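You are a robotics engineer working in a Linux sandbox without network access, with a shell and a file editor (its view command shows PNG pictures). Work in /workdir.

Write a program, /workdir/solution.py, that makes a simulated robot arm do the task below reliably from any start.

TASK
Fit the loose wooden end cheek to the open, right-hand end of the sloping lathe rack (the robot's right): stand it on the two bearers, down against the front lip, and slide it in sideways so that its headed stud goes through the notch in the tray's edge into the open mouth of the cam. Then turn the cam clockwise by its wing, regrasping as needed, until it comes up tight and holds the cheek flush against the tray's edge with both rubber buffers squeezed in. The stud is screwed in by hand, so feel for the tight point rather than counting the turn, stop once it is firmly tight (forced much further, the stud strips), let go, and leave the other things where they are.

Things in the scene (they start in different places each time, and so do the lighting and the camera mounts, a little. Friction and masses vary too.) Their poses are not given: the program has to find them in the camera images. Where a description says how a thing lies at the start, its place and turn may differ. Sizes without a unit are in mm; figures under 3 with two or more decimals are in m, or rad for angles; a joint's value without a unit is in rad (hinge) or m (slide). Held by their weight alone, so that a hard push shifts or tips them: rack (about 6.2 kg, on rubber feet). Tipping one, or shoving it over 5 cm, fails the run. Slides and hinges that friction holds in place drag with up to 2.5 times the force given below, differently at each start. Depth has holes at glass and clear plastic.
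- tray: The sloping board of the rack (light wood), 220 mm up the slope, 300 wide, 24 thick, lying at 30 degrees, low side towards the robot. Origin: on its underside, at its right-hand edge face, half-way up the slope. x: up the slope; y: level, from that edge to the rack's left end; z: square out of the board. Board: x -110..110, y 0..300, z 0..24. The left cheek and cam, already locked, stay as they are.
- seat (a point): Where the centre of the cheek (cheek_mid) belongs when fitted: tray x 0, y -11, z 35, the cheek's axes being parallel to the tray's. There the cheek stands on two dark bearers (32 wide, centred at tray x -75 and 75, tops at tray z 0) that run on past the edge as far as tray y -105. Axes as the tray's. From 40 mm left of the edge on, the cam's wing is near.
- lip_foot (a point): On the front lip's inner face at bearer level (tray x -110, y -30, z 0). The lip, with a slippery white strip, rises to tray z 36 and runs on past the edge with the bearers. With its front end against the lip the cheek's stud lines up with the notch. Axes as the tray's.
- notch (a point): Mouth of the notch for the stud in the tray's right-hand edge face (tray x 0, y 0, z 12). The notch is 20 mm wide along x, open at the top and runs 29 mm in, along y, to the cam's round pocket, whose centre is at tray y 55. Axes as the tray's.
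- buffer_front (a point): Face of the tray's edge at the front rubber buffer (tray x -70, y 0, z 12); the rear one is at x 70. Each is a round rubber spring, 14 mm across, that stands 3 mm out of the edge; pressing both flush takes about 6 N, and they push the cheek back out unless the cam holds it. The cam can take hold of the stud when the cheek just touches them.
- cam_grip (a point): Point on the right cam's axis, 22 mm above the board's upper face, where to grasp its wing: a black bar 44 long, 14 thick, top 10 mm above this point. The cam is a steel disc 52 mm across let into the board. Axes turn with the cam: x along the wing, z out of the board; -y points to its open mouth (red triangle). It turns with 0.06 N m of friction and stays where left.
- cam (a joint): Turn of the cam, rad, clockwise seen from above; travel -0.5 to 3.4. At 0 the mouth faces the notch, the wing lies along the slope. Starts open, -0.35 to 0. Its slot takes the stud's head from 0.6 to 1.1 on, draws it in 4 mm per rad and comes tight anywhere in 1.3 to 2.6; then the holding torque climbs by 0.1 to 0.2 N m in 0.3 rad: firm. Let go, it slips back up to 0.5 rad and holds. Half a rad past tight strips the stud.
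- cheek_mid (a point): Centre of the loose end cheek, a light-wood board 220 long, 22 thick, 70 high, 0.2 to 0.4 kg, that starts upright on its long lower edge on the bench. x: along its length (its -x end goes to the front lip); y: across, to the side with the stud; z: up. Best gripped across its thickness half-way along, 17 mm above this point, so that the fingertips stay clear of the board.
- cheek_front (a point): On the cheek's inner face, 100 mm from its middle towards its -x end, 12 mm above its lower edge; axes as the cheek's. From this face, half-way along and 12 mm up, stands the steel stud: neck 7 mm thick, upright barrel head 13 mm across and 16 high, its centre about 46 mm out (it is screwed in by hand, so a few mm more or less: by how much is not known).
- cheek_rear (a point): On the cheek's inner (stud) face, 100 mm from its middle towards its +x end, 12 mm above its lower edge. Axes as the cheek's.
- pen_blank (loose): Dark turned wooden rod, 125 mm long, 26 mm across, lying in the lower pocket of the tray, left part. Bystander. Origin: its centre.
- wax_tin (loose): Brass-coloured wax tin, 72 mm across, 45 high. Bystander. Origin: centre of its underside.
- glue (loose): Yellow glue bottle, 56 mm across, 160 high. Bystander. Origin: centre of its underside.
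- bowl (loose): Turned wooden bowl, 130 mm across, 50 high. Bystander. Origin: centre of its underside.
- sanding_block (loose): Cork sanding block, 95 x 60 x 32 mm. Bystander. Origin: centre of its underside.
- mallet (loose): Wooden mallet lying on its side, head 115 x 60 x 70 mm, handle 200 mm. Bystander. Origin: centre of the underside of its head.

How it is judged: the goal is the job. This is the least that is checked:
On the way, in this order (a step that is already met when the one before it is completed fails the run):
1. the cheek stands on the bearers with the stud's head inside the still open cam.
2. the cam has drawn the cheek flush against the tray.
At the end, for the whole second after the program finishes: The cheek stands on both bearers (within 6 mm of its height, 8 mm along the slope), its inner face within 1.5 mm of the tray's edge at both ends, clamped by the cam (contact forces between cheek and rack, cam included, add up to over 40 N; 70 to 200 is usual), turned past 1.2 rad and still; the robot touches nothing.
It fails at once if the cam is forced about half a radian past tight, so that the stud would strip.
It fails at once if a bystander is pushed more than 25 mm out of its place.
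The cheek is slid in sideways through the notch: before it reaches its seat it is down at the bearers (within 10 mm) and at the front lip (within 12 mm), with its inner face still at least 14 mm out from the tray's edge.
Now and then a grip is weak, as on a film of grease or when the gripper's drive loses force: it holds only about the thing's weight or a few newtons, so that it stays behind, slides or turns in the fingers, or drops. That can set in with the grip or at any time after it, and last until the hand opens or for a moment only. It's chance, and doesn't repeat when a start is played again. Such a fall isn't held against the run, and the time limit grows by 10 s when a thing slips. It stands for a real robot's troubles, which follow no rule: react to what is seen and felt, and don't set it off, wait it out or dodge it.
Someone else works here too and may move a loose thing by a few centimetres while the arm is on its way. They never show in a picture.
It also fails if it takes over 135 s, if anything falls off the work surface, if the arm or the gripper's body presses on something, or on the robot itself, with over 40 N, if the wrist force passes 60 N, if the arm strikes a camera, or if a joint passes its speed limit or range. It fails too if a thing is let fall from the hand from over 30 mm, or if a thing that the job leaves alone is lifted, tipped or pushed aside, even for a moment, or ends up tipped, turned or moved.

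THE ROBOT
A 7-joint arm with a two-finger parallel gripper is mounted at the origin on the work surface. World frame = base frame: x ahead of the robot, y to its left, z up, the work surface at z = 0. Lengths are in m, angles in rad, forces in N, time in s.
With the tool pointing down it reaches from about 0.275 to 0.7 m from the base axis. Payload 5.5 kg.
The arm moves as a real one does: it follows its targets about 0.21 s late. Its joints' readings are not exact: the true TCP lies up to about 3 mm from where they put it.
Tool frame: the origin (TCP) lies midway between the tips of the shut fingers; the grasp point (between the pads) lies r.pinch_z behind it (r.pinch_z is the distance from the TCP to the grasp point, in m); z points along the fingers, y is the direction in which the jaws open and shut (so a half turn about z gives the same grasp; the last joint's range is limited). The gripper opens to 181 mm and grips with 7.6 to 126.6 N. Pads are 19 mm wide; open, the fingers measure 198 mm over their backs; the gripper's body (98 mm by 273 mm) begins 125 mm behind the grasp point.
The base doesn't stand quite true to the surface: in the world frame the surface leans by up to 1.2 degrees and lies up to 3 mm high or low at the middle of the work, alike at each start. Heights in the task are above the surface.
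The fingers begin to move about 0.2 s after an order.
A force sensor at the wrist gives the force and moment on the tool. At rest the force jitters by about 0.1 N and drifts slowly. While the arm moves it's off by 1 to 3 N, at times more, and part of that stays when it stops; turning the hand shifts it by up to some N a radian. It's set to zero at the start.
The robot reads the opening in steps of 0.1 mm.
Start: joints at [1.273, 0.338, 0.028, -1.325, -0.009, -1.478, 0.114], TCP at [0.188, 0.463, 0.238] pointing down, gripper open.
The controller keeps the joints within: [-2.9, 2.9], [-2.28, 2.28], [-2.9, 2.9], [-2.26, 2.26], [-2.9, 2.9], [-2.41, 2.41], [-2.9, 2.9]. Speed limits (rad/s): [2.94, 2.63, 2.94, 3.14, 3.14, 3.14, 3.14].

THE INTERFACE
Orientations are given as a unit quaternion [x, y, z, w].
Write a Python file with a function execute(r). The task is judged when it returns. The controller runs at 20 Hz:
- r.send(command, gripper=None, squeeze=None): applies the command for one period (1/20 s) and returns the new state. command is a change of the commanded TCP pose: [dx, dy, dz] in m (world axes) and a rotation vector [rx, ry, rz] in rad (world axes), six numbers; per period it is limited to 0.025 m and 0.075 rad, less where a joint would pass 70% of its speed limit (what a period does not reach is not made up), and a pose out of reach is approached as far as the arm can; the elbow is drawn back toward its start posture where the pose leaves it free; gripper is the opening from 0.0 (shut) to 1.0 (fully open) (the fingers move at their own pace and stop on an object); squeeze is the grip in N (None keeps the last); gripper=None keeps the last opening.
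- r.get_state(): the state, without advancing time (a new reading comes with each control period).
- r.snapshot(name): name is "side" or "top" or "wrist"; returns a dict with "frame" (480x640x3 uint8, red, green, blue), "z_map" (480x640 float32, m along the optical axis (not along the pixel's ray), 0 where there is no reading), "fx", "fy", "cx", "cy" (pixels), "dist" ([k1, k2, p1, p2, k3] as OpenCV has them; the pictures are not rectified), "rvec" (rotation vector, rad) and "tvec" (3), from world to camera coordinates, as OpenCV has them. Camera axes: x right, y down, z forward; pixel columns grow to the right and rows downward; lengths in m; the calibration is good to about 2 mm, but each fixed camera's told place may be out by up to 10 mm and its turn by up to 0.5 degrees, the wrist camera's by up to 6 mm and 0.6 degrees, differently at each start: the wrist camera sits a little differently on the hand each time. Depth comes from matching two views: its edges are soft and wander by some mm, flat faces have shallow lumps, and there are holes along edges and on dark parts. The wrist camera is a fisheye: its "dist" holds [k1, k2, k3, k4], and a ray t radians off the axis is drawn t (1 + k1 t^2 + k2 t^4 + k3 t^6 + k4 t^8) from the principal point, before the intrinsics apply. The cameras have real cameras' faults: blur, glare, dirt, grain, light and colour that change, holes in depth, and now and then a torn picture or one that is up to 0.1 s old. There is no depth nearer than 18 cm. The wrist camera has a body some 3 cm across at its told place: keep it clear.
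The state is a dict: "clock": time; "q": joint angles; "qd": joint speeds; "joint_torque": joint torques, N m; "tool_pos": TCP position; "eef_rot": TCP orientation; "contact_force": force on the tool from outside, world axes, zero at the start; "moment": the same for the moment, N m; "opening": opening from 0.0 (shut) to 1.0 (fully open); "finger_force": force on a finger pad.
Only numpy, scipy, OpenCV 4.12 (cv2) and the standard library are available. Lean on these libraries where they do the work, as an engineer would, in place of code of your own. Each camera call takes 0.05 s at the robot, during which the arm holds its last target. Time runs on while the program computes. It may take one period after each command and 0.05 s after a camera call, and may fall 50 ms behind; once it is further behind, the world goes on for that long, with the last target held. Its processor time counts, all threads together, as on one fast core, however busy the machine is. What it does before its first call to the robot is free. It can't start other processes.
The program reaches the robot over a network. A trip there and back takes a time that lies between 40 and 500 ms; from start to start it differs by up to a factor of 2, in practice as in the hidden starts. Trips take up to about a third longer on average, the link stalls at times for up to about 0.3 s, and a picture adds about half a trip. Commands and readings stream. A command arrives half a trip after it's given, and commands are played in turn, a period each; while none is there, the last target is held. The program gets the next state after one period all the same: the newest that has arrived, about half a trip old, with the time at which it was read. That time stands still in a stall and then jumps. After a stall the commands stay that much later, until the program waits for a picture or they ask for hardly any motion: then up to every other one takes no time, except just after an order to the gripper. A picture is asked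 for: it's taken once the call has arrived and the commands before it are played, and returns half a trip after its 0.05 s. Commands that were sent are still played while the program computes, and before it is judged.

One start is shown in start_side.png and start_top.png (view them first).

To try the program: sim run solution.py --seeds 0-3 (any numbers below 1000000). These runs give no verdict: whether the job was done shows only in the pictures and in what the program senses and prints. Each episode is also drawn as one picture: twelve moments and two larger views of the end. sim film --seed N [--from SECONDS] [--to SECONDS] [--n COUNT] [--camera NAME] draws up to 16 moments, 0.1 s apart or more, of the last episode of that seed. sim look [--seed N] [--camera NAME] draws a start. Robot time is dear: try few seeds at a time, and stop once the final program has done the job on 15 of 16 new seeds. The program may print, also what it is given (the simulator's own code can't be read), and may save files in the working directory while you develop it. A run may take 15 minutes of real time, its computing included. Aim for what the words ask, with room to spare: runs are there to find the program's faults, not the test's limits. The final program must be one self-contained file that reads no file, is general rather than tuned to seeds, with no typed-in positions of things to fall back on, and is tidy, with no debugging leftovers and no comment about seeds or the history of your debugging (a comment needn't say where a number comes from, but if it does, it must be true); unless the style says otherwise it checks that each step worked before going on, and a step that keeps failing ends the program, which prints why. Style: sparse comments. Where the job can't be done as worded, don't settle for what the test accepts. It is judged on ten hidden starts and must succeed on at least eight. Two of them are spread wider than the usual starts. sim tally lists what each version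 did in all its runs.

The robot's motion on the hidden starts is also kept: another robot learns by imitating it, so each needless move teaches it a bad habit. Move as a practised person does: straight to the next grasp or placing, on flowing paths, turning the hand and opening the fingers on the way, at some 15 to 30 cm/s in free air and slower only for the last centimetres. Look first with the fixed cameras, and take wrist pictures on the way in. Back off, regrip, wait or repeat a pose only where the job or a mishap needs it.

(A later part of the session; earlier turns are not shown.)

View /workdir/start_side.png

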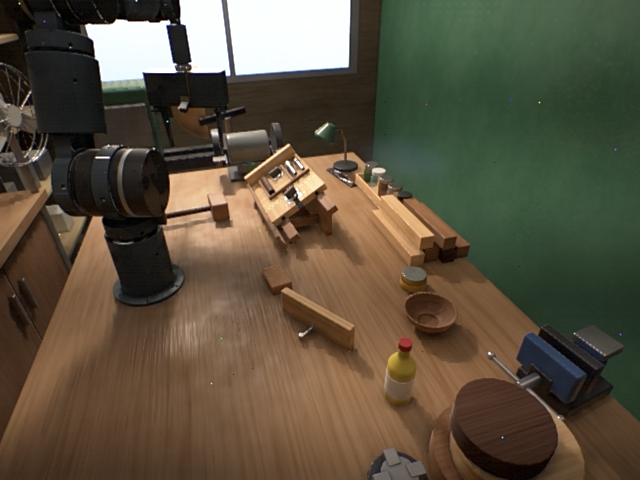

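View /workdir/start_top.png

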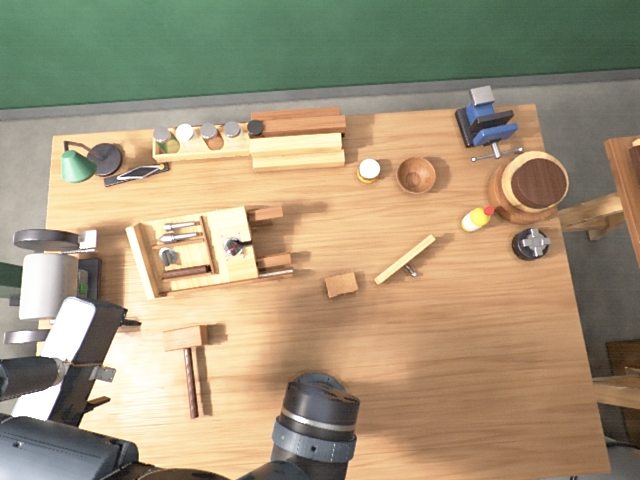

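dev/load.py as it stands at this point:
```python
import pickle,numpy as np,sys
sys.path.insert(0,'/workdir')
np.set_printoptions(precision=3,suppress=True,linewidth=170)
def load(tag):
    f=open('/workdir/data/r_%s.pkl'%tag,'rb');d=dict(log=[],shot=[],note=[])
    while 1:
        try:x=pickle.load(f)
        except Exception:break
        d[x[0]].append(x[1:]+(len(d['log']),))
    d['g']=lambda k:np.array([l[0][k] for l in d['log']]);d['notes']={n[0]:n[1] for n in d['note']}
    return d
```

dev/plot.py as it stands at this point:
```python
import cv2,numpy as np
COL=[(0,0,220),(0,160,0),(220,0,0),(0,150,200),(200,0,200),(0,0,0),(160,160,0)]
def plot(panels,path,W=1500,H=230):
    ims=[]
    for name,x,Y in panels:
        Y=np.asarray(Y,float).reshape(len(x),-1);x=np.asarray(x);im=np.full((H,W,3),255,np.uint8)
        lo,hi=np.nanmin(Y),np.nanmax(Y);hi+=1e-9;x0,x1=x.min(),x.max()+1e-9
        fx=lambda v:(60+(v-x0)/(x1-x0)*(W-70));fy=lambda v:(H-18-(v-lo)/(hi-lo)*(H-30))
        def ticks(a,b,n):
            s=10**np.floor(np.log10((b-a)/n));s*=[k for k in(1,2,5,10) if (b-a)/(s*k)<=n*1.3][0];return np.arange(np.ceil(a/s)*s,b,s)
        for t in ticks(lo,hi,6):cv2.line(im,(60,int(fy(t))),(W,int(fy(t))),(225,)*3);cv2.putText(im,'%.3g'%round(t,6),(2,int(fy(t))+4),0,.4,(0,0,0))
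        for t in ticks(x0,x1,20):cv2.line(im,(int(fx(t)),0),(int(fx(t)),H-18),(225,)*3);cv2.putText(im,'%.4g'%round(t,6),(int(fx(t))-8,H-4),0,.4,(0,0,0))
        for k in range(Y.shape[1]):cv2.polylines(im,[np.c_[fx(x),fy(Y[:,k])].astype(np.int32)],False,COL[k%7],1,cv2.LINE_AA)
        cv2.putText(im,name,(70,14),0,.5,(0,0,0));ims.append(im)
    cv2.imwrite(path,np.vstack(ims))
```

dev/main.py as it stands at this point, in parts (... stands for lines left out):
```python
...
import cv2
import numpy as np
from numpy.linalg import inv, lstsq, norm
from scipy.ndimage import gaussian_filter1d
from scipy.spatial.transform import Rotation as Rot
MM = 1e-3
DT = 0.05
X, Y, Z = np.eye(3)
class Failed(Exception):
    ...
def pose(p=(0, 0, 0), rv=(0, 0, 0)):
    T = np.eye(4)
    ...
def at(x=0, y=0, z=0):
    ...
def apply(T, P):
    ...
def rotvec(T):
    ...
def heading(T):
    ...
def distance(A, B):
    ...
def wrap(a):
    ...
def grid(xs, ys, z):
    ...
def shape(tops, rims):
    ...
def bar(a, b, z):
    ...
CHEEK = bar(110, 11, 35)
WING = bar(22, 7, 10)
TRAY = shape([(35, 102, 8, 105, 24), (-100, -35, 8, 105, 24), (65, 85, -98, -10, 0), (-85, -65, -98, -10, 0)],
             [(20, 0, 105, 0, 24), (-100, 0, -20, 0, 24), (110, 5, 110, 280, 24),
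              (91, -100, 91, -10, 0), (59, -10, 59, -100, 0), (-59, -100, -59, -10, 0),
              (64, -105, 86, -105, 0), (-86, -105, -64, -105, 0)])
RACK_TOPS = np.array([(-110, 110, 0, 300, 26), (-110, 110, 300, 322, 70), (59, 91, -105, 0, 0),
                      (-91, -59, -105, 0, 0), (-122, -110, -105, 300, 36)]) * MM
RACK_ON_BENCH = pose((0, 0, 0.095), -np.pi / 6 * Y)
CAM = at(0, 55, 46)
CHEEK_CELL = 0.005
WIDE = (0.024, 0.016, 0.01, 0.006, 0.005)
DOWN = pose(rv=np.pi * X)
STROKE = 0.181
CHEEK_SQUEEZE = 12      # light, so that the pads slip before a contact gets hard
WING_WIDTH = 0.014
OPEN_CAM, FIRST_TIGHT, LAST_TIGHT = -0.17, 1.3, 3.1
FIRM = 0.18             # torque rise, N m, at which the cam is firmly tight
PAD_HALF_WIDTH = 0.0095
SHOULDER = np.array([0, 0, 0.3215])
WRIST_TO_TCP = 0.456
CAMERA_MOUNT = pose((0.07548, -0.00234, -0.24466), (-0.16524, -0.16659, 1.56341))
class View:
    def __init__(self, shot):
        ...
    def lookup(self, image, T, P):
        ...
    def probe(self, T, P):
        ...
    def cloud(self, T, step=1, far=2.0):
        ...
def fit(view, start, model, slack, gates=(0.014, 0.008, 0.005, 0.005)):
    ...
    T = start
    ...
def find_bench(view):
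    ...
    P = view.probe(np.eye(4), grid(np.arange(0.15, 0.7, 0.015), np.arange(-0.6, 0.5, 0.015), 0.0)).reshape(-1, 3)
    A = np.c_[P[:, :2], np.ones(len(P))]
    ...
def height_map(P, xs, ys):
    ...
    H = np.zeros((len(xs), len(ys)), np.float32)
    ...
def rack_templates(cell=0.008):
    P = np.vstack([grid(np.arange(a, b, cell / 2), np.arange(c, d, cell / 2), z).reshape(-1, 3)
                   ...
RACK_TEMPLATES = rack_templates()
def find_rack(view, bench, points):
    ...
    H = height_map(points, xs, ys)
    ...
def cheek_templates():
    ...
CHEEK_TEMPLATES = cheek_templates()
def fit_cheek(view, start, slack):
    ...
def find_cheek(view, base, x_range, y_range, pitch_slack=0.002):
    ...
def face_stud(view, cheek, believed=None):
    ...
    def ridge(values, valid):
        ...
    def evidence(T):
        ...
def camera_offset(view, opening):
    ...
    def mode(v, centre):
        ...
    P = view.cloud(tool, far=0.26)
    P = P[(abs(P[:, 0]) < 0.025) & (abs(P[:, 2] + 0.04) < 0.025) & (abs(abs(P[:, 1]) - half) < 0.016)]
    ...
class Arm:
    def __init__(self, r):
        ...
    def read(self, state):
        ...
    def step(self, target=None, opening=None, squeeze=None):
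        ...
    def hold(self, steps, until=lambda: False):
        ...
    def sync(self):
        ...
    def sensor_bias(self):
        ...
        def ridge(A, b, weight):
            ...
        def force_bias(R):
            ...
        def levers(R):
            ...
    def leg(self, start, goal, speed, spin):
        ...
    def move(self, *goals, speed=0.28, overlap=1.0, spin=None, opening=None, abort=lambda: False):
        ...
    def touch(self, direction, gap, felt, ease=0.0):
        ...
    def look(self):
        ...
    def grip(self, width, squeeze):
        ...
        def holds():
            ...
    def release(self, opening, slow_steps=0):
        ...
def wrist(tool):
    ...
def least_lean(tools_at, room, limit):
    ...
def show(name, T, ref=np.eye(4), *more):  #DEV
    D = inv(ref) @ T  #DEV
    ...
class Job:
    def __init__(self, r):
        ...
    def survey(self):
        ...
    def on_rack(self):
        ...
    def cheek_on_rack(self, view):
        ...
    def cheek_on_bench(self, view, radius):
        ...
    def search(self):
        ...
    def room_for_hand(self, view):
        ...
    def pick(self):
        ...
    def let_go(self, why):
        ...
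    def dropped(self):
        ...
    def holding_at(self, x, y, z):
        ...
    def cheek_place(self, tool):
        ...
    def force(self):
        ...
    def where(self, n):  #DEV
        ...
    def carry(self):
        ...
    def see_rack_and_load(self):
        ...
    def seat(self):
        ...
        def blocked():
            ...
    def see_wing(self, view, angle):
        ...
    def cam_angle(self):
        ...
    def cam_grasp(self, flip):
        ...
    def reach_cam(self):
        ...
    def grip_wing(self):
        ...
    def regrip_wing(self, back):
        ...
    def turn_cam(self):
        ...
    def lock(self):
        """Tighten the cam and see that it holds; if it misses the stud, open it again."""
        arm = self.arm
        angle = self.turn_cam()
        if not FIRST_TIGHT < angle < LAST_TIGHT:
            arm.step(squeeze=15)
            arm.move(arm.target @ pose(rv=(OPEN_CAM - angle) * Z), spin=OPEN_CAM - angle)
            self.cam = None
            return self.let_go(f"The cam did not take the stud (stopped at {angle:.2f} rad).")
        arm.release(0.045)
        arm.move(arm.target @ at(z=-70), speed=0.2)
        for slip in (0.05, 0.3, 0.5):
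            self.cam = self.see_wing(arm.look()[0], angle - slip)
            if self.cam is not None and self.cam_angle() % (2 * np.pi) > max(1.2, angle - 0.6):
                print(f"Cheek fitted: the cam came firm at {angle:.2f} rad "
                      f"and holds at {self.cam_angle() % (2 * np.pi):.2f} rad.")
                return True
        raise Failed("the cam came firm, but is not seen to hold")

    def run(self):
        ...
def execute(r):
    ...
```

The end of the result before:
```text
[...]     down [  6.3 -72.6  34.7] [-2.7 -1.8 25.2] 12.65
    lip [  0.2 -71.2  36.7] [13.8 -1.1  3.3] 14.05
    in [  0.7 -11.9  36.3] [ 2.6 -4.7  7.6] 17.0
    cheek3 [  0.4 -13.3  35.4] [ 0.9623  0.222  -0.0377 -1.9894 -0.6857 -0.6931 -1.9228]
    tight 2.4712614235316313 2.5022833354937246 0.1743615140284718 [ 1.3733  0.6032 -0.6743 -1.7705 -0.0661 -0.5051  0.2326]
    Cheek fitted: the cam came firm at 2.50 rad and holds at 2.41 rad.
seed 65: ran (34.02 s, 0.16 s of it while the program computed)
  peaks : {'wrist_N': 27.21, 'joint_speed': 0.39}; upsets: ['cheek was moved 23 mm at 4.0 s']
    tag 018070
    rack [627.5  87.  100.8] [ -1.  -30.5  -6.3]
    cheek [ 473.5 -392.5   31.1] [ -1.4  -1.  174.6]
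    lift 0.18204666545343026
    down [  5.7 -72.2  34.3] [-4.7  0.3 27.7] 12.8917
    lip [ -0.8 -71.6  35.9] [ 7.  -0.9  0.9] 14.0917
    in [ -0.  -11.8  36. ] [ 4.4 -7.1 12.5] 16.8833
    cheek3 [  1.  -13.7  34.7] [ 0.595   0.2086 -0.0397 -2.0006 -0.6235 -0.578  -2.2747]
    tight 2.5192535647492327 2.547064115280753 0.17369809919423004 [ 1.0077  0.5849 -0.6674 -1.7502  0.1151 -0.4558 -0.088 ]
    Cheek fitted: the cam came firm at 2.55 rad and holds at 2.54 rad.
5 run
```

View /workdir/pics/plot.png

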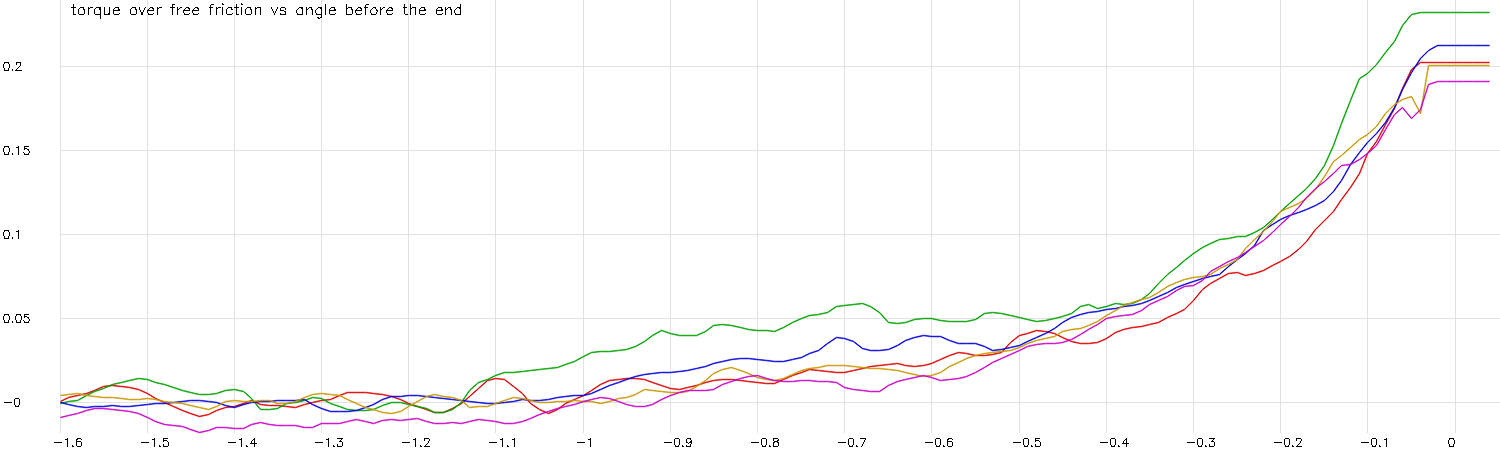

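```bash
cd /workdir; cat > dev/v2.py <<'E'
from load import *
from main import *
from plot import plot
P=[]
for tag in sys.argv[1:]:
    d=load(tag);g=d['g'];t=g('clock');L=d['notes']['turn'];e=[n[2] for n in d['note'] if n[0]=='turn'][0];k=slice(e-30,e+25)
    R=Rot.from_quat(g('eef_rot')).as_matrix();Mz=(g('moment')*R[:,:,2]).sum(1);a=np.array([heading(R[e].T@r) for r in R[k]])
    print(tag,np.median(L[5:25,1]))
    P+=[(tag+' torque, angle, (open-14)/20',t[k],np.c_[Mz[k][-1]-Mz[k],a,((g('opening')[k]*181-14)/20).clip(0,.4)])]
plot(P,'pics/plot.png',H=300)
E
python3 dev/v2.py 088637 074135 082316; python3 - <<'E'
import sys;sys.path.insert(0,'/workdir/dev')
from load import *
d=load('088637');g=d['g'];t=g('clock');k=(t>6.3)&(t<9.2)
print(np.c_[t,g('tool_pos')[:,2],g('opening')*181,g('finger_force'),g('contact_force')[:,2]][k][::2])
E
```

View /workdir/pics/plot.png

```text
088637 0.09208921298932973
074135 0.10730146283733823
082316 0.1481510541754453
[[ 6.325  0.067 60.008  0.    -0.106]
 [ 6.442  0.052 60.008  0.    -0.764]
 [ 6.533  0.044 60.008  0.    -0.509]
 [ 6.633  0.04  60.008  0.    -0.015]
 [ 6.733  0.038 60.008  0.    -0.054]
 [ 6.842  0.035 55.279  0.    -0.418]
 [ 6.942  0.036 36.362  0.    -0.577]
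 [ 7.033  0.037 21.964 11.982 -3.995]
 [ 7.142  0.038 21.964 11.99  -3.47 ]
 [ 7.233  0.038 21.964 11.99  -3.549]
 [ 7.333  0.038 21.964 11.983 -1.839]
 [ 7.433  0.038 21.964 12.    -1.615]
 [ 7.525  0.038 21.964 11.999 -1.581]
 [ 7.642  0.038 21.964 12.    -1.66 ]
 [ 7.742  0.04  21.964 12.    -2.333]
 [ 7.842  0.045 21.964 12.    -2.231]
 [ 7.942  0.057 21.964 11.998 -1.637]
 [ 8.042  0.077  9.038  0.     0.331]
 [ 8.142  0.101  1.156  0.    -1.107]
 [ 8.242  0.126  0.525  0.    -1.117]
 [ 8.333  0.148  0.525  0.     0.553]
 [ 8.442  0.169  0.525  0.     1.623]
 [ 8.533  0.182  0.525  0.     1.512]
 [ 8.633  0.191  0.525  0.    -0.186]
 [ 8.742  0.195  0.525  0.    -0.333]
 [ 8.833  0.197  0.525  0.    -0.886]
 [ 8.942  0.196  5.255  0.    -0.794]
 [ 9.042  0.194 24.066  0.    -0.583]]
```

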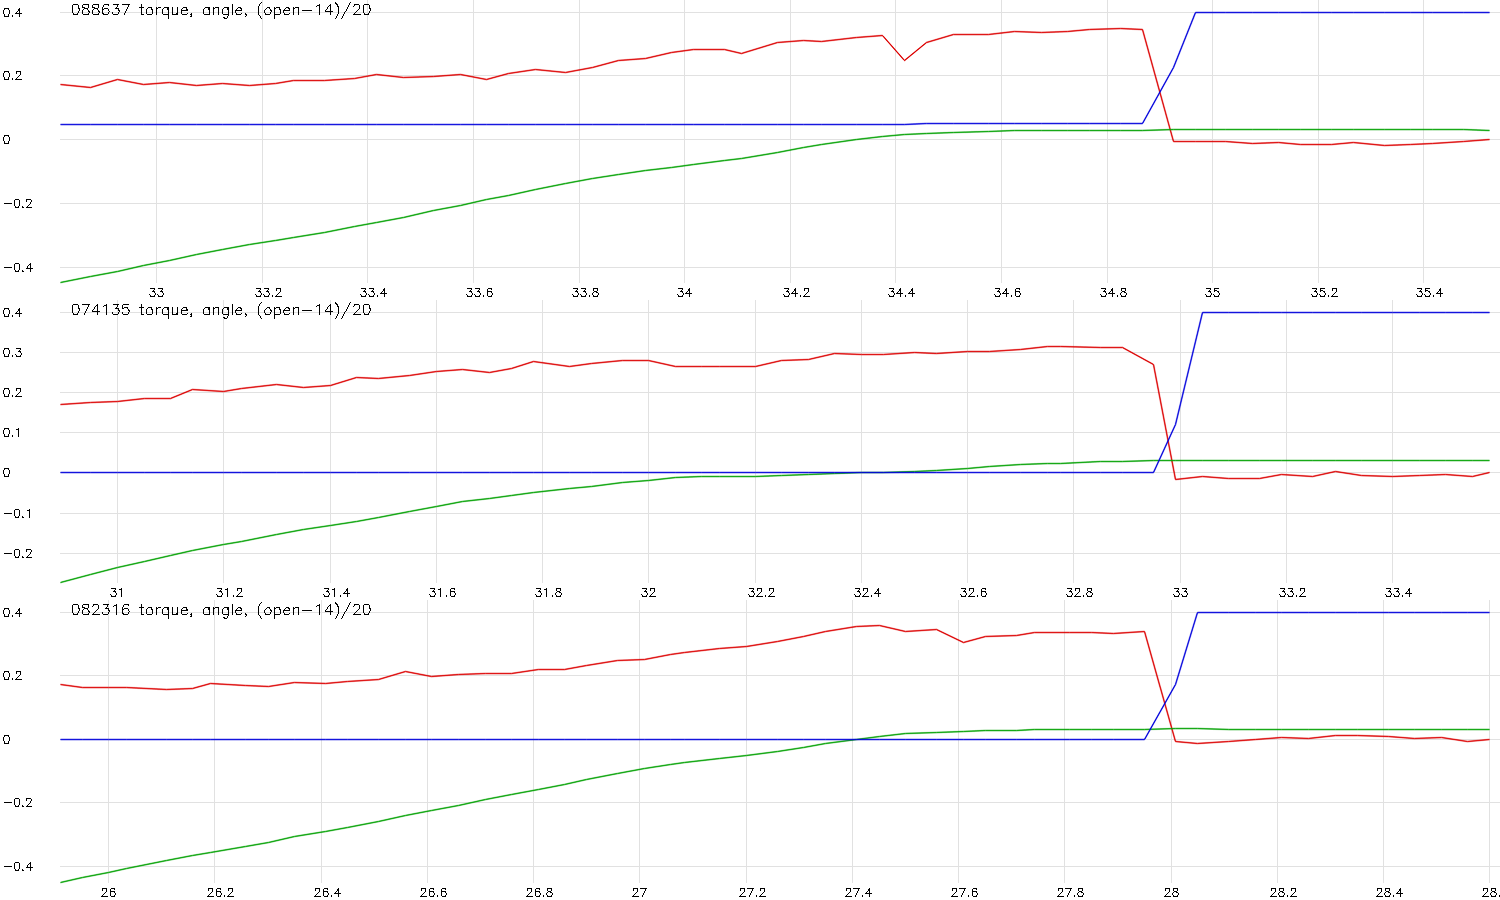

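```bash
cd /workdir; sed -i 's/        arm.release(0.045)$/        arm.release(0.045, slow_steps=6)/' dev/main.py; cat > dev/build.py <<'E'
import re
s=''.join(l for l in open('/workdir/dev/main.py') if '#DEV' not in l)
s=re.sub(r'\n{3,}(    def )',r'\n\n\1',s);s=re.sub(r'\n{4,}','\n\n\n',s);s=re.sub(r'(# -{20,} \w+)\n\n\n',r'\1\n\n',s)
open('/workdir/solution.py','w').write(s)
E
python3 dev/build.py; cat -n solution.py; awk 'length>120' solution.py
```

```text
     1	"""Fit the loose end cheek to the lathe rack and lock it with the cam."""
     2	import cv2
     3	import numpy as np
     4	from numpy.linalg import inv, lstsq, norm
     5	from scipy.ndimage import gaussian_filter1d
     6	from scipy.spatial.transform import Rotation as Rot
     7	
     8	MM = 1e-3
     9	DT = 0.05
    10	X, Y, Z = np.eye(3)
    11	
    12	
    13	class Failed(Exception):
    14	    pass
    15	
    16	
    17	# ---------------------------------------------------------------- geometry
    18	
    19	def pose(p=(0, 0, 0), rv=(0, 0, 0)):
    20	    T = np.eye(4)
    21	    T[:3, :3] = Rot.from_rotvec(rv).as_matrix()
    22	    T[:3, 3] = p
    23	    return T
    24	
    25	
    26	def at(x=0, y=0, z=0):
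    27	    """A shift given in mm."""
    28	    return pose(np.array([x, y, z]) * MM)
    29	
    30	
    31	def apply(T, P):
    32	    return np.asarray(P) @ T[:3, :3].T + T[:3, 3]
    33	
    34	
    35	def rotvec(T):
    36	    return Rot.from_matrix(T[:3, :3]).as_rotvec()
    37	
    38	
    39	def heading(T):
    40	    return np.arctan2(T[1, 0], T[0, 0])
    41	
    42	
    43	def distance(A, B):
    44	    return norm(A[:3, 3] - B[:3, 3])
    45	
    46	
    47	def wrap(a):
    48	    return (a + np.pi) % (2 * np.pi) - np.pi
    49	
    50	
    51	def grid(xs, ys, z):
    52	    gx, gy = np.meshgrid(xs, ys, indexing="ij")
    53	    return np.stack([gx, gy, np.full(gx.shape, z)], -1)
    54	
    55	
    56	def shape(tops, rims):
    57	    """Sample points on top faces (x0, x1, y0, y1, z) and anticlockwise rims (x0, y0, x1, y1, z), in mm."""
    58	    faces = [grid(np.linspace(a, b, 2 + (b - a) // 6), np.linspace(c, d, 2 + (d - c) // 6), z).reshape(-1, 3)
    59	             for a, b, c, d, z in tops]
    60	    points, normals = [], []
    61	    for x0, y0, x1, y1, z in rims:
    62	        length = np.hypot(x1 - x0, y1 - y0)
    63	        n = 2 + int(length / 4)
    64	        points.append(np.linspace((x0, y0, z), (x1, y1, z), n))
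    65	        normals.append(np.tile(((y1 - y0) / length, (x0 - x1) / length, 0), (n, 1)))
    66	    return np.vstack(faces) * MM, np.vstack(points) * MM, np.vstack(normals)
    67	
    68	
    69	def bar(a, b, z):
    70	    return shape([(5 - a, a - 5, 4 - b, b - 4, z)],
    71	                 [(5 - a, -b, a - 5, -b, z), (a, 4 - b, a, b - 4, z),
    72	                  (a - 5, b, 5 - a, b, z), (-a, b - 4, -a, 4 - b, z)])
    73	
    74	
    75	CHEEK = bar(110, 11, 35)
    76	WING = bar(22, 7, 10)
    77	TRAY = shape([(35, 102, 8, 105, 24), (-100, -35, 8, 105, 24), (65, 85, -98, -10, 0), (-85, -65, -98, -10, 0)],
    78	             [(20, 0, 105, 0, 24), (-100, 0, -20, 0, 24), (110, 5, 110, 280, 24),
    79	              (91, -100, 91, -10, 0), (59, -10, 59, -100, 0), (-59, -100, -59, -10, 0),
    80	              (64, -105, 86, -105, 0), (-86, -105, -64, -105, 0)])
    81	RACK_TOPS = np.array([(-110, 110, 0, 300, 26), (-110, 110, 300, 322, 70), (59, 91, -105, 0, 0),
    82	                      (-91, -59, -105, 0, 0), (-122, -110, -105, 300, 36)]) * MM
    83	RACK_ON_BENCH = pose((0, 0, 0.095), -np.pi / 6 * Y)
    84	CAM = at(0, 55, 46)
    85	CHEEK_CELL = 0.005
    86	WIDE = (0.024, 0.016, 0.01, 0.006, 0.005)
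    87	DOWN = pose(rv=np.pi * X)
    88	
    89	STROKE = 0.181
    90	CHEEK_SQUEEZE = 12      # light, so that the pads slip before a contact gets hard
    91	WING_WIDTH = 0.014
    92	OPEN_CAM, FIRST_TIGHT, LAST_TIGHT = -0.17, 1.3, 3.1
    93	FIRM = 0.18             # torque rise, N m, at which the cam is firmly tight
    94	PAD_HALF_WIDTH = 0.0095
    95	SHOULDER = np.array([0, 0, 0.3215])
    96	WRIST_TO_TCP = 0.456
    97	CAMERA_MOUNT = pose((0.07548, -0.00234, -0.24466), (-0.16524, -0.16659, 1.56341))
    98	
    99	
   100	# -------------------------------------------------------------- perception
   101	
   102	class View:
   103	    def __init__(self, shot):
   104	        self.frame, self.depth = shot["frame"], shot["z_map"]
   105	        self.K = np.array([[shot["fx"], 0, shot["cx"]], [0, shot["fy"], shot["cy"]], [0, 0, 1]])
   106	        self.dist = np.asarray(shot["dist"], float)
   107	        self.fisheye = len(self.dist) == 4
   108	        self.T = inv(pose(shot["tvec"], shot["rvec"]))
   109	
   110	    def lookup(self, image, T, P):
   111	        """The image's values at the points P of frame T, and those points in the camera's frame."""
   112	        C = apply(inv(self.T) @ T, P)
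   113	        if self.fisheye:
   114	            xy = C[..., :2] / np.maximum(C[..., 2:], MM)
   115	            uv = cv2.fisheye.distortPoints(xy.reshape(-1, 1, 2), self.K, self.dist)
   116	        else:
   117	            uv = cv2.projectPoints(C.reshape(-1, 3), np.zeros(3), np.zeros(3), self.K, self.dist)[0]
   118	        uv = np.rint(uv.reshape(*C.shape[:-1], 2).clip(0, (639, 479))).astype(int)
   119	        return image[uv[..., 1], uv[..., 0]], C
   120	
   121	    def probe(self, T, P):
   122	        """The surface points seen along the rays through P, all in frame T; NaN at holes."""
   123	        z, C = self.lookup(self.depth, T, P)
   124	        return apply(inv(T) @ self.T, C * (np.where(z > 0, z, np.nan) / C[..., 2])[..., None])
   125	
   126	    def cloud(self, T, step=1, far=2.0):
   127	        depth = self.depth[::step, ::step]
   128	        v, u = np.nonzero((depth > 0) & (depth < far))
   129	        if not len(v):
   130	            return np.zeros((0, 3))
   131	        undistort = cv2.fisheye.undistortPoints if self.fisheye else cv2.undistortPoints
   132	        xy = undistort(np.c_[u, v].reshape(-1, 1, 2) * float(step), self.K, self.dist).reshape(-1, 2)
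   133	        return apply(inv(T) @ self.T, np.c_[xy, np.ones(len(xy))] * depth[v, u, None])
   134	
   135	
   136	def fit(view, start, model, slack, gates=(0.014, 0.008, 0.005, 0.005)):
   137	    """Refine a pose on a model's top faces and rims; also returns the share of each that was matched."""
   138	    faces, rims, normals = model
   139	    slack = np.array(slack)
   140	    T = start
   141	    for gate in gates:
   142	        seen = view.probe(T, faces)
   143	        face_err = seen[:, 2] - faces[:, 2]
   144	        on_face = abs(face_err) < 1.5 * gate
   145	        across = np.linspace(-gate, gate, 21)
   146	        # Soft depth eats into a rim, unless the side below it is in view.
   147	        sight = apply(inv(T), view.T[:3, 3]) - rims
   148	        side = np.maximum((sight * normals).sum(1) / sight[:, 2], 0)
   149	        bulge = 0.008 * side - 0.004 * sight[:, 2] * np.exp(-10 * side)
   150	        h = view.probe(T, rims[:, None] + normals[:, None] * (across + bulge[:, None])[..., None])[..., 2]
   151	        h -= rims[:, 2:] + np.median(np.r_[face_err[on_face], 0])
   152	        solid = np.nan_to_num(np.clip(1.5 + h / 0.008, 0, 1), nan=0.3)
   153	        on_rim = ((solid[:, :7].max(1) > 0.9) & (solid[:, -2:].min(1) < 0.1)
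   154	                  & ~(h > 0.012).any(1) & (np.isnan(h).sum(1) < 9))
   155	        solid[np.arange(21) < solid.argmax(1)[:, None]] = 1
   156	        rim_err = (solid.mean(1) - 0.5) * 2.1 * gate
   157	        N = np.vstack([np.tile(Z, (on_face.sum(), 1)), normals[on_rim]])
   158	        A = np.c_[N, np.cross(np.vstack([seen[on_face], rims[on_rim]]), N)] / 0.003
   159	        b = np.r_[face_err[on_face], rim_err[on_rim]] / 0.003
   160	        back = inv(T) @ start
   161	        w = np.ones(len(b))
   162	        for _ in range(3):
   163	            x = lstsq(np.vstack([A * w[:, None], np.diag(1 / slack)]),
   164	                      np.r_[b * w, np.r_[back[:3, 3], rotvec(back)] / slack], rcond=None)[0]
   165	            w = 1 / np.hypot(1, (b - A @ x) * 0.009 / gate)
   166	        T = T @ pose(x[:3], x[3:])
   167	    return T, np.mean(abs(face_err) < 0.8 * gate), on_rim.mean()
   168	
   169	
   170	def find_bench(view):
   171	    """The work surface's frame, as this view has it."""
   172	    P = view.probe(np.eye(4), grid(np.arange(0.15, 0.7, 0.015), np.arange(-0.6, 0.5, 0.015), 0.0)).reshape(-1, 3)
   173	    A = np.c_[P[:, :2], np.ones(len(P))]
   174	    c = np.zeros(3)
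   175	    for gate in (0.035, 0.02, 0.01, 0.006):
   176	        flat = abs(P[:, 2] - A @ c) < gate
   177	        c = lstsq(A[flat], P[flat, 2], rcond=None)[0]
   178	    return pose(c[2] * Z, (c[1], -c[0], 0))
   179	
   180	
   181	def height_map(P, xs, ys):
   182	    i, j = np.rint((P[:, :2] - (xs[0], ys[0])) / (xs[1] - xs[0])).astype(int).T
   183	    keep = (i >= 0) & (i < len(xs)) & (j >= 0) & (j < len(ys)) & (P[:, 2] < 0.3)
   184	    H = np.zeros((len(xs), len(ys)), np.float32)
   185	    np.maximum.at(H, (i[keep], j[keep]), P[keep, 2].astype(np.float32))
   186	    return H
   187	
   188	
   189	def rack_templates(cell=0.008):
   190	    P = np.vstack([grid(np.arange(a, b, cell / 2), np.arange(c, d, cell / 2), z).reshape(-1, 3)
   191	                   for a, b, c, d, z in RACK_TOPS])
   192	    xs, ys = np.arange(-42, 32) * cell, np.arange(-26, 48) * cell
   193	    templates = []
   194	    for yaw in np.arange(-0.72, 0.73, 0.06):
   195	        T = pose(rv=yaw * Z) @ RACK_ON_BENCH
   196	        H = height_map(apply(T, P), xs, ys)
   197	        mask = cv2.dilate(np.float32(H > 0), np.ones((5, 5)))
   198	        templates.append((pose((-xs[0], -ys[0], 0)) @ T, H, mask))
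   199	    return templates
   200	
   201	
   202	RACK_TEMPLATES = rack_templates()
   203	
   204	
   205	def find_rack(view, bench, points):
   206	    xs, ys = np.arange(0.05, 1.05, 0.008), np.arange(-0.4, 0.8, 0.008)
   207	    H = height_map(points, xs, ys)
   208	    matches = []
   209	    for T, template, mask in RACK_TEMPLATES:
   210	        err, _, (j, i), _ = cv2.minMaxLoc(cv2.matchTemplate(H, template, cv2.TM_SQDIFF, mask=mask))
   211	        matches.append((err / mask.sum(), bench @ pose((xs[i], ys[j], 0)) @ T))
   212	    start = min(matches, key=lambda m: m[0])[1]
   213	    T, faces, rims = fit(view, start, TRAY, (0.02, 0.02, 0.02, 0.03, 0.03, 0.05), (0.024, 0.016, 0.012))
   214	    return T if faces > 0.5 and rims > 0.25 else None
   215	
   216	
   217	def cheek_templates():
   218	    span = np.arange(-27, 28) * CHEEK_CELL
   219	    templates = []
   220	    for yaw in np.arange(0, np.pi, np.pi / 30):
   221	        u, v, _ = np.moveaxis(abs(apply(pose(rv=-yaw * Z), grid(span, span, 0.0))), -1, 0)
   222	        body = np.float32((u < 0.108) & (v < 0.008))
   223	        ring = np.float32((u < 0.132) & (v < 0.032) & ((u > 0.116) | (v > 0.018)))
   224	        templates.append((yaw, body / body.sum(), ring / ring.sum()))
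   225	    return templates
   226	
   227	
   228	CHEEK_TEMPLATES = cheek_templates()
   229	
   230	
   231	def fit_cheek(view, start, slack):
   232	    """Refine the cheek's pose, of which only one end may be in view; None if it isn't there."""
   233	    gates = WIDE if view.fisheye else (0.016, 0.012)
   234	    cheek = fit(view, start, CHEEK, slack, gates[:3])[0]
   235	    xs = np.arange(-100, 101) * 2 * MM
   236	    h = view.probe(cheek, grid(xs, np.array([-4, 0, 4]) * MM, 0.035))[..., 2] - 0.035
   237	    on, off = (abs(h) < 0.008).mean(1), (h < -0.012).mean(1)
   238	    shifts = np.arange(-70, 71, 2) * MM
   239	    along = abs(xs - shifts[:, None])
   240	    score = (along < 0.109) @ (on - 4 * off) - 4 * ((along > 0.111) & (along < 0.18)) @ on - 5 * abs(shifts)
   241	    shift = shifts[score.argmax()]
   242	    if off[abs(abs(xs - shift) - 0.118) < 0.006].sum() < 1.5:
   243	        shift = 0
   244	    cheek, faces, rims = fit(view, cheek @ pose(shift * X), CHEEK, slack, gates[-3:])
   245	    return cheek if faces > 0.3 and rims > 0.18 else None
   246	
   247	
   248	def find_cheek(view, base, x_range, y_range, pitch_slack=0.002):
   249	    """The cheek standing on the plane z = 0 of base, or None."""
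   250	    xs, ys = np.arange(*x_range, CHEEK_CELL), np.arange(*y_range, CHEEK_CELL)
   251	    h = view.probe(base, grid(xs, ys, 0.068))[..., 2]
   252	    top, low = np.float32((h > 0.055) & (h < 0.085)), np.float32(~(h > 0.055))
   253	    best, found = 0.45, None
   254	    for yaw, body, ring in CHEEK_TEMPLATES:
   255	        score = (cv2.filter2D(top, -1, body, borderType=cv2.BORDER_CONSTANT)
   256	                 * cv2.filter2D(low, -1, ring, borderType=cv2.BORDER_CONSTANT) ** 2)
   257	        _, peak, _, (j, i) = cv2.minMaxLoc(score)
   258	        if peak > best:
   259	            best, found = peak, base @ pose((xs[i], ys[j], 0.035), yaw * Z)
   260	    return None if found is None else fit_cheek(view, found, (0.02, 0.02, 0.01, 0.001, pitch_slack, 0.2))
   261	
   262	
   263	def face_stud(view, cheek, believed=None):
   264	    """The cheek's pose with +y on the side where a raised, grey ridge shows the stud."""
   265	    def ridge(values, valid):
   266	        v = np.ma.array(values, mask=~valid).mean(1)
   267	        v = v.filled(np.ma.median(v) if v.count() else 0)
   268	        return max(v[i - 2:i + 3].mean() - max(v[i - 8:i - 4].mean(), v[i + 5:i + 9].mean()) for i in range(11, 20))
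   269	
   270	    def evidence(T):
   271	        P = grid(np.arange(-30, 31, 2) * MM, np.arange(35, 62, 2) * MM, -0.019)
   272	        height = view.probe(T, P)[..., 2]
   273	        rgb = view.lookup(view.frame, T, P)[0] + 1.0
   274	        seen = ridge(height, height < -0.008) / 0.008 + ridge(rgb[..., 2] / rgb[..., 0], ~(height > -0.008)) / 0.2
   275	        return seen + (0.6 if believed is not None and T[:3, 1] @ believed[:3, 1] > 0 else 0)
   276	
   277	    return max(cheek, cheek @ pose(rv=np.pi * Z), key=evidence)
   278	
   279	
   280	def camera_offset(view, opening):
   281	    """How far the fingers appear from where they are, in the tool's frame; None if they don't show."""
   282	    def mode(v, centre):
   283	        count, edges = np.histogram(v, centre + np.arange(-100, 101) * 1e-4)
   284	        return edges[gaussian_filter1d(count * 1.0, 7).argmax()]
   285	
   286	    tool, half = view.T @ inv(CAMERA_MOUNT), opening / 2
   287	    P = view.cloud(tool, far=0.26)
   288	    P = P[(abs(P[:, 0]) < 0.025) & (abs(P[:, 2] + 0.04) < 0.025) & (abs(abs(P[:, 1]) - half) < 0.016)]
   289	    x = mode(P[:, 0], PAD_HALF_WIDTH) - PAD_HALF_WIDTH
   290	    pads = P[P[:, 0] < x + PAD_HALF_WIDTH - 0.003, 1]
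   291	    left, right = mode(pads, half), mode(pads, -half)
   292	    if len(pads) < 40 or abs(left - right - opening) > 0.003:
   293	        return None
   294	    y = (left + right) / 2
   295	    zs = np.arange(-0.03, 0.02, 0.0005)
   296	    fronts = np.array([[(x + PAD_HALF_WIDTH, y + side * (half + d * MM), z) for z in zs]
   297	                       for side in (1, -1) for d in (2, 3, 4)])
   298	    solid = view.probe(tool, fronts)[..., 2] - zs < 0.02
   299	    tip = np.median(np.where(solid, zs, zs[0]).max(1))
   300	    return np.array([x, y, np.clip(0.7 * (tip + 0.004), -0.005, 0.005)])
   301	
   302	
   303	# ------------------------------------------------------------------ motion
< truncated lines 304-506 >
...== "wrist" else View(self.r.snapshot(camera))
   507	            cheek = self.cheek_on_rack(view)
   508	            if cheek is None:
   509	                cheek = self.cheek_on_bench(view, 0.5)
   510	            if cheek is not None:
   511	                self.cheek = face_stud(view, cheek, self.cheek)
   512	                return
   513	        raise Failed("the cheek is not standing anywhere in view")
   514	
   515	    def room_for_hand(self, view):
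   516	        """The opening, and the grasp's height over the cheek's centre in mm, that spare its neighbours."""
   517	        if self.on_rack():
   518	            return 0.04, 17
   519	        x, y, _ = abs(apply(inv(self.cheek), self.scene)).T
   520	        height = 17 + 6 * (((x < 0.07) & (y < 0.15) & (self.scene[:, 2] > 0.13)).sum() > 3)
   521	        x, y, z = view.cloud(self.cheek, 2, far=0.45).T
   522	        beside = (abs(x) < 0.018) & (abs(y) > 0.017) & (z > 0) & (z < 0.025)
   523	        if (beside & (abs(y) < 0.048)).sum() < 8:
   524	            return 0.06, height
   525	        return 0.04, height if (beside & (abs(y) < 0.035)).sum() < 8 else 30
   526	
   527	    def pick(self):
   528	        arm = self.arm
   529	        grasp = at(z=17) @ self.lean @ self.hand
   530	        for _ in range(4):
   531	            hover = self.cheek @ at(z=80) @ grasp
   532	            arm.move(*([pose(0.035 * Z) @ hover] if distance(hover, arm.target) > 0.12 else []), hover,
   533	                     overlap=1.6, opening=0.06)
   534	            view, _ = arm.look()
   535	            cheek = self.cheek_on_rack(view) if self.on_rack() else self.cheek_on_bench(view, 0.2)
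   536	            if cheek is None:
   537	                self.search()
   538	                continue
   539	            cheek = face_stud(view, cheek, self.cheek)
   540	            far_off = abs(heading(inv(self.cheek) @ cheek)) > 0.6 or distance(cheek, self.cheek) > 0.07
   541	            self.cheek = cheek
   542	            if not far_off:
   543	                break
   544	        else:
   545	            raise Failed("no clear view of the cheek from above it")
   546	        self.zero = arm.force
   547	        opening, height = self.room_for_hand(view)
   548	        self.held = at(z=height) @ self.lean @ self.hand
   549	        arm.move(cheek @ at(z=50) @ grasp, cheek @ self.held, speed=0.2, opening=opening)
   550	        if arm.grip(22 * MM, CHEEK_SQUEEZE):
   551	            arm.sync()
   552	            self.shifted = False
   553	            return True
   554	        return self.let_go("The grip on the cheek did not take.")
   555	
   556	    def let_go(self, why):
   557	        print(why)
   558	        self.arm.release(0.04)
   559	        self.arm.move(self.arm.target @ at(z=-70))
   560	        return False
   561	
   562	    def dropped(self):
   563	        return self.arm.opening < 0.015
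   564	
   565	    def holding_at(self, x, y, z):
   566	        """The tool's pose that puts the held cheek's centre at this place in the tray's frame, in mm."""
   567	        return self.rack @ at(x, y, z) @ self.held
   568	
   569	    def cheek_place(self, tool):
   570	        return (inv(self.rack) @ tool @ inv(self.held))[:3, 3] / MM
   571	
   572	    def force(self):
   573	        """The force on the hand, in the tray's axes."""
   574	        return (self.arm.force - self.zero) @ self.rack[:3, :3]
   575	
   576	    def carry(self):
   577	        """Bring the cheek to just over the bearers, with its stud outside the tray's edge."""
   578	        arm = self.arm
   579	        if self.on_rack():
   580	            x, _, z = self.cheek_place(arm.target)
   581	            arm.move(self.holding_at(x, -72, z + 3), self.holding_at(6, -72, 40), speed=0.06)
   582	            arm.hold(30, until=lambda: self.cheek_place(arm.tool)[2] > 37)
   583	            return True
   584	        hover = self.holding_at(20, -72, 110)
   585	        path = np.linspace(self.cheek[:2, 3], hover[:2, 3], 5)[:3]
   586	        near = norm(self.scene[:, None, :2] - path, axis=2).min(1) < 0.17
   587	        lift = np.clip(np.sort(self.scene[near, 2])[-8] + 0.03, 0.115, 0.195)
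   588	        arm.free_above = arm.target[2, 3] + 0.06
   589	        arm.move(pose(lift * Z) @ arm.target, hover, abort=self.dropped)
   590	        arm.free_above = np.inf
   591	        for _ in range(4):
   592	            if self.dropped():
   593	                print("The cheek slipped out of the fingers.")
   594	                arm.release(0.06)
   595	                self.search()
   596	                return False
   597	            askew = self.see_rack_and_load()
   598	            if askew is None:
   599	                continue
   600	            self.zero = arm.force
   601	            x = 6 + 60 * askew
   602	            if arm.move(self.holding_at(x + 5, -72, 78), self.holding_at(x, -72, 40), speed=0.12,
   603	                        abort=lambda: self.force()[2] > 12):
   604	                return True
   605	            print("The cheek met something above the bearers.")
   606	            arm.move(self.holding_at(25, -72, 110), speed=0.15)
   607	        raise Failed("the cheek could not be brought down to the bearers")
   608	
   609	    def see_rack_and_load(self):
   610	        """Update the rack and the hold; returns how far the cheek must yet turn in the fingers, or None."""
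   611	        view, tool = self.arm.look()
   612	        rack, faces, rims = fit(view, self.rack, TRAY, (0.02, 0.02, 0.02, 0.05, 0.05, 0.05), WIDE)
   613	        cheek = fit_cheek(view, tool @ inv(self.held), (0.02, 0.002, 0.03, 0.001, 0.5, 0.002))
   614	        if faces < 0.35 or rims < 0.3 or cheek is None:
   615	            return None
   616	        self.rack = rack
   617	        self.cam = self.see_wing(view, OPEN_CAM)
   618	        hold = inv(cheek) @ tool @ inv(self.hand)
   619	        pitch, planned = rotvec(hold)[1], rotvec(self.lean)[1]
   620	        askew = np.clip(pitch, planned - 0.04, planned + 0.3) - pitch
   621	        self.shifted = abs(pitch - planned) > 0.12 or abs(hold[0, 3]) > 0.02 or hold[2, 3] > 0.028
   622	        self.held = hold @ pose(rv=askew * Y) @ self.hand
   623	        return abs(askew)
   624	
   625	    def seat(self):
   626	        """Down on the bearers, back to the lip, and in until the buffers are pressed."""
   627	        arm = self.arm
   628	        up_slope, inward, normal = self.rack[:3, :3].T
   629	        x, y, z = self.cheek_place(arm.target)
   630	        self.cheek = self.rack @ at(x, y, 35)
   631	        if not arm.touch(-normal, (z - 35) * MM, lambda: self.force()[2] > 8, ease=MM):
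   632	            return self.let_go("The bearers were not felt.")
   633	        if self.shifted:
   634	            return self.let_go("The cheek has shifted in the fingers.")
   635	        if not arm.touch(-up_slope, x * MM, lambda: self.force()[0] > 5 + 0.7 * max(self.force()[2], 0)):
   636	            return self.let_go("The lip was not felt.")
   637	
   638	        # Barely loose between the pads, the cheek rides on the bearers by its own weight.
   639	        def blocked():
   640	            return self.force()[1] < -15
   641	
   642	        arm.step(opening=22.4 * MM, squeeze=25)
   643	        x, _, z = self.cheek_place(arm.target)
   644	        if arm.move(self.holding_at(x, -18, z), speed=0.05, abort=blocked):
   645	            arm.touch(inward, 7 * MM, lambda: blocked() or self.cheek_place(arm.tool)[1] > -12.5)
   646	        y = self.cheek_place(arm.tool)[1]
   647	        self.cheek = self.rack @ at(0, y, 35)
   648	        if y < -15:
   649	            arm.move(self.holding_at(x, -72, z), speed=0.08)
   650	            self.cheek = self.rack @ at(0, -72, 35)
   651	            return self.let_go("The cheek stuck on its way in.")
   652	        arm.release(0.04, slow_steps=6)
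   653	        return True
   654	
   655	    def see_wing(self, view, angle):
   656	        wing, faces, rims = fit(view, self.rack @ CAM @ pose(rv=-angle * Z), WING,
   657	                                (0.004, 0.004, 0.004, 0.001, 0.001, 0.5), (0.008, 0.008, 0.006, 0.005, 0.005))
   658	        return wing if faces > 0.6 and rims > 0.5 else None
   659	
   660	    def cam_angle(self):
   661	        return OPEN_CAM if self.cam is None else -heading(inv(self.rack) @ self.cam)
   662	
   663	    def cam_grasp(self, flip):
   664	        centre = self.rack @ CAM
   665	        if self.cam is not None:
   666	            centre[:3, 3] = self.cam[:3, 3]
   667	        lean = least_lean(lambda L: [centre @ L @ self.hand], 0.37, 5)
   668	        return centre @ lean @ self.hand @ pose(rv=(self.cam_angle() - flip * np.pi) * Z)
   669	
   670	    def reach_cam(self):
   671	        """Go over to the wing, wound back for the whole turn; False if the cheek is seen to be off its seat."""
   672	        arm = self.arm
   673	        flip = int(arm.q[6] > 0)
   674	        arm.move(pose(0.048 * self.rack[:3, 2]) @ arm.target, self.cam_grasp(flip) @ at(z=-52),
   675	                 spin=-flip * np.pi, overlap=0.7)
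   676	        for _ in range(3):
   677	            view, _ = arm.look()
   678	            self.rack = fit(view, self.rack, TRAY, [0.005] * 6)[0]
   679	            cheek = fit_cheek(view, self.cheek, (0.02, 0.02, 0.02, 0.001, 0.05, 0.05))
   680	            wing = self.see_wing(view, self.cam_angle())
   681	            if wing is not None and cheek is not None:
   682	                self.cam, self.cheek = wing, cheek
   683	                break
   684	        else:
   685	            arm.move(arm.target @ at(z=-35))
   686	            self.search()
   687	            return False
   688	        x, y, z = (cheek[:3, 3] - wing[:3, 3]) @ self.rack[:3, :3] / MM + CAM[:3, 3] / MM
   689	        if abs(x) > 6 or y < -15.5 or abs(z - 35) > 4:
   690	            print("The cheek is not at the buffers.")
   691	            return False
   692	        arm.move(self.cam_grasp(flip), speed=0.12)
   693	        return True
   694	
   695	    def grip_wing(self):
   696	        for _ in range(3):
   697	            if self.arm.grip(WING_WIDTH, 15):
   698	                return
   699	            self.arm.release(0.036)
   700	        raise Failed("the grip on the wing does not take")
   701	
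   702	    def regrip_wing(self, back):
   703	        """Let go, turn the hand back, and grip again."""
   704	        print("Taking a new grip on the wing.")
   705	        self.arm.release(0.06 if back > 1 else 0.04)
   706	        self.arm.move(self.arm.target @ pose(rv=-back * Z), spin=-back)
   707	        self.grip_wing()
   708	
   709	    def turn_cam(self):
   710	        """Turn until the torque has risen by FIRM or the travel is used up; returns the cam's angle."""
   711	        arm = self.arm
   712	        self.grip_wing()
   713	        bias = arm.sensor_bias()
   714	        axis = arm.target[:3, 2]
   715	        snug = WING_WIDTH + 0.022 * norm(np.cross(axis, self.rack[:3, 2]))
   716	        ordered = start = self.cam_angle()
   717	        pace, regrips = 0, 0
   718	        angles, torques = [], []
   719	        for _ in range(900):
   720	            angle = ordered + heading(inv(arm.target) @ arm.tool)
   721	            force_bias, twist_bias = bias(arm.tool[:3, :3])
   722	            force = arm.force - force_bias
   723	            slipping = arm.opening > snug + 1.3 * MM or arm.finger_force < 6
   724	            if slipping or arm.q[6] > 2.88:
   725	                regrips += 1
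   726	                if regrips > 4:
   727	                    arm.release(0.04)
   728	                    raise Failed("the wing keeps slipping in the fingers")
   729	                wing = angle - max(arm.opening - snug, 0) / (2 * PAD_HALF_WIDTH) - 0.05
   730	                self.regrip_wing(ordered - wing + (0 if slipping else np.pi))
   731	                ordered, start, pace = wing, wing, 0
   732	                continue
   733	
   734	            # Only readings taken while the cam advances show its torque.
   735	            if angle > max([start + 0.05] + angles[-1:]) + 0.002:
   736	                angles.append(angle)
   737	                torques.append(twist_bias - arm.twist)
   738	            rise = 0
   739	            if angles:
   740	                earlier = np.interp(angles[-1] - np.linspace(0.5, 0.8, 15), angles, torques)
   741	                rise = np.mean(torques[-3:]) - np.median(earlier)
   742	            if rise > FIRM - 0.01 or angle > LAST_TIGHT:
   743	                return ordered
   744	
   745	            # The orders run ahead of the readings by no more than the turn that is surely left.
   746	            lead = np.clip((FIRM - rise) / 0.65, 0.03, np.interp(ordered, (0.9, 1.35), (0.6, 0.22)))
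   747	            pace = min(pace + 0.1, np.interp(ordered, (0.7, 1.25), (0.8, 0.35)))
   748	            turn = np.clip(angle + lead - ordered, 0, pace * DT)
   749	            ordered += turn
   750	            give = (force - 0.85 * axis * (force @ axis)) * 0.12 * MM * DT
   751	            firmer = ordered > 0.7 and arm.finger_force < 20
   752	            arm.step(pose(give) @ arm.target @ pose(rv=turn * Z), squeeze=24 if firmer else None)
   753	        arm.release(0.04)
   754	        raise Failed("the cam does not turn")
   755	
   756	    def lock(self):
   757	        """Tighten the cam and see that it holds; if it misses the stud, open it again."""
   758	        arm = self.arm
   759	        angle = self.turn_cam()
   760	        if not FIRST_TIGHT < angle < LAST_TIGHT:
   761	            arm.step(squeeze=15)
   762	            arm.move(arm.target @ pose(rv=(OPEN_CAM - angle) * Z), spin=OPEN_CAM - angle)
   763	            self.cam = None
   764	            return self.let_go(f"The cam did not take the stud (stopped at {angle:.2f} rad).")
   765	        arm.release(0.045, slow_steps=6)
   766	        arm.move(arm.target @ at(z=-70), speed=0.2)
   767	        for slip in (0.05, 0.3, 0.5):
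   768	            self.cam = self.see_wing(arm.look()[0], angle - slip)
   769	            if self.cam is not None and self.cam_angle() % (2 * np.pi) > max(1.2, angle - 0.6):
   770	                print(f"Cheek fitted: the cam came firm at {angle:.2f} rad "
   771	                      f"and holds at {self.cam_angle() % (2 * np.pi):.2f} rad.")
   772	                return True
   773	        raise Failed("the cam came firm, but is not seen to hold")
   774	
   775	    def run(self):
   776	        self.survey()
   777	        for _ in range(4):
   778	            if self.pick() and self.carry() and self.seat() and self.reach_cam() and self.lock():
   779	                return
   780	        raise Failed("the cheek could not be fitted in four tries")
   781	
   782	
   783	def execute(r):
   784	    try:
   785	        Job(r).run()
   786	    except Failed as reason:
   787	        print("Stopped:", reason)
```

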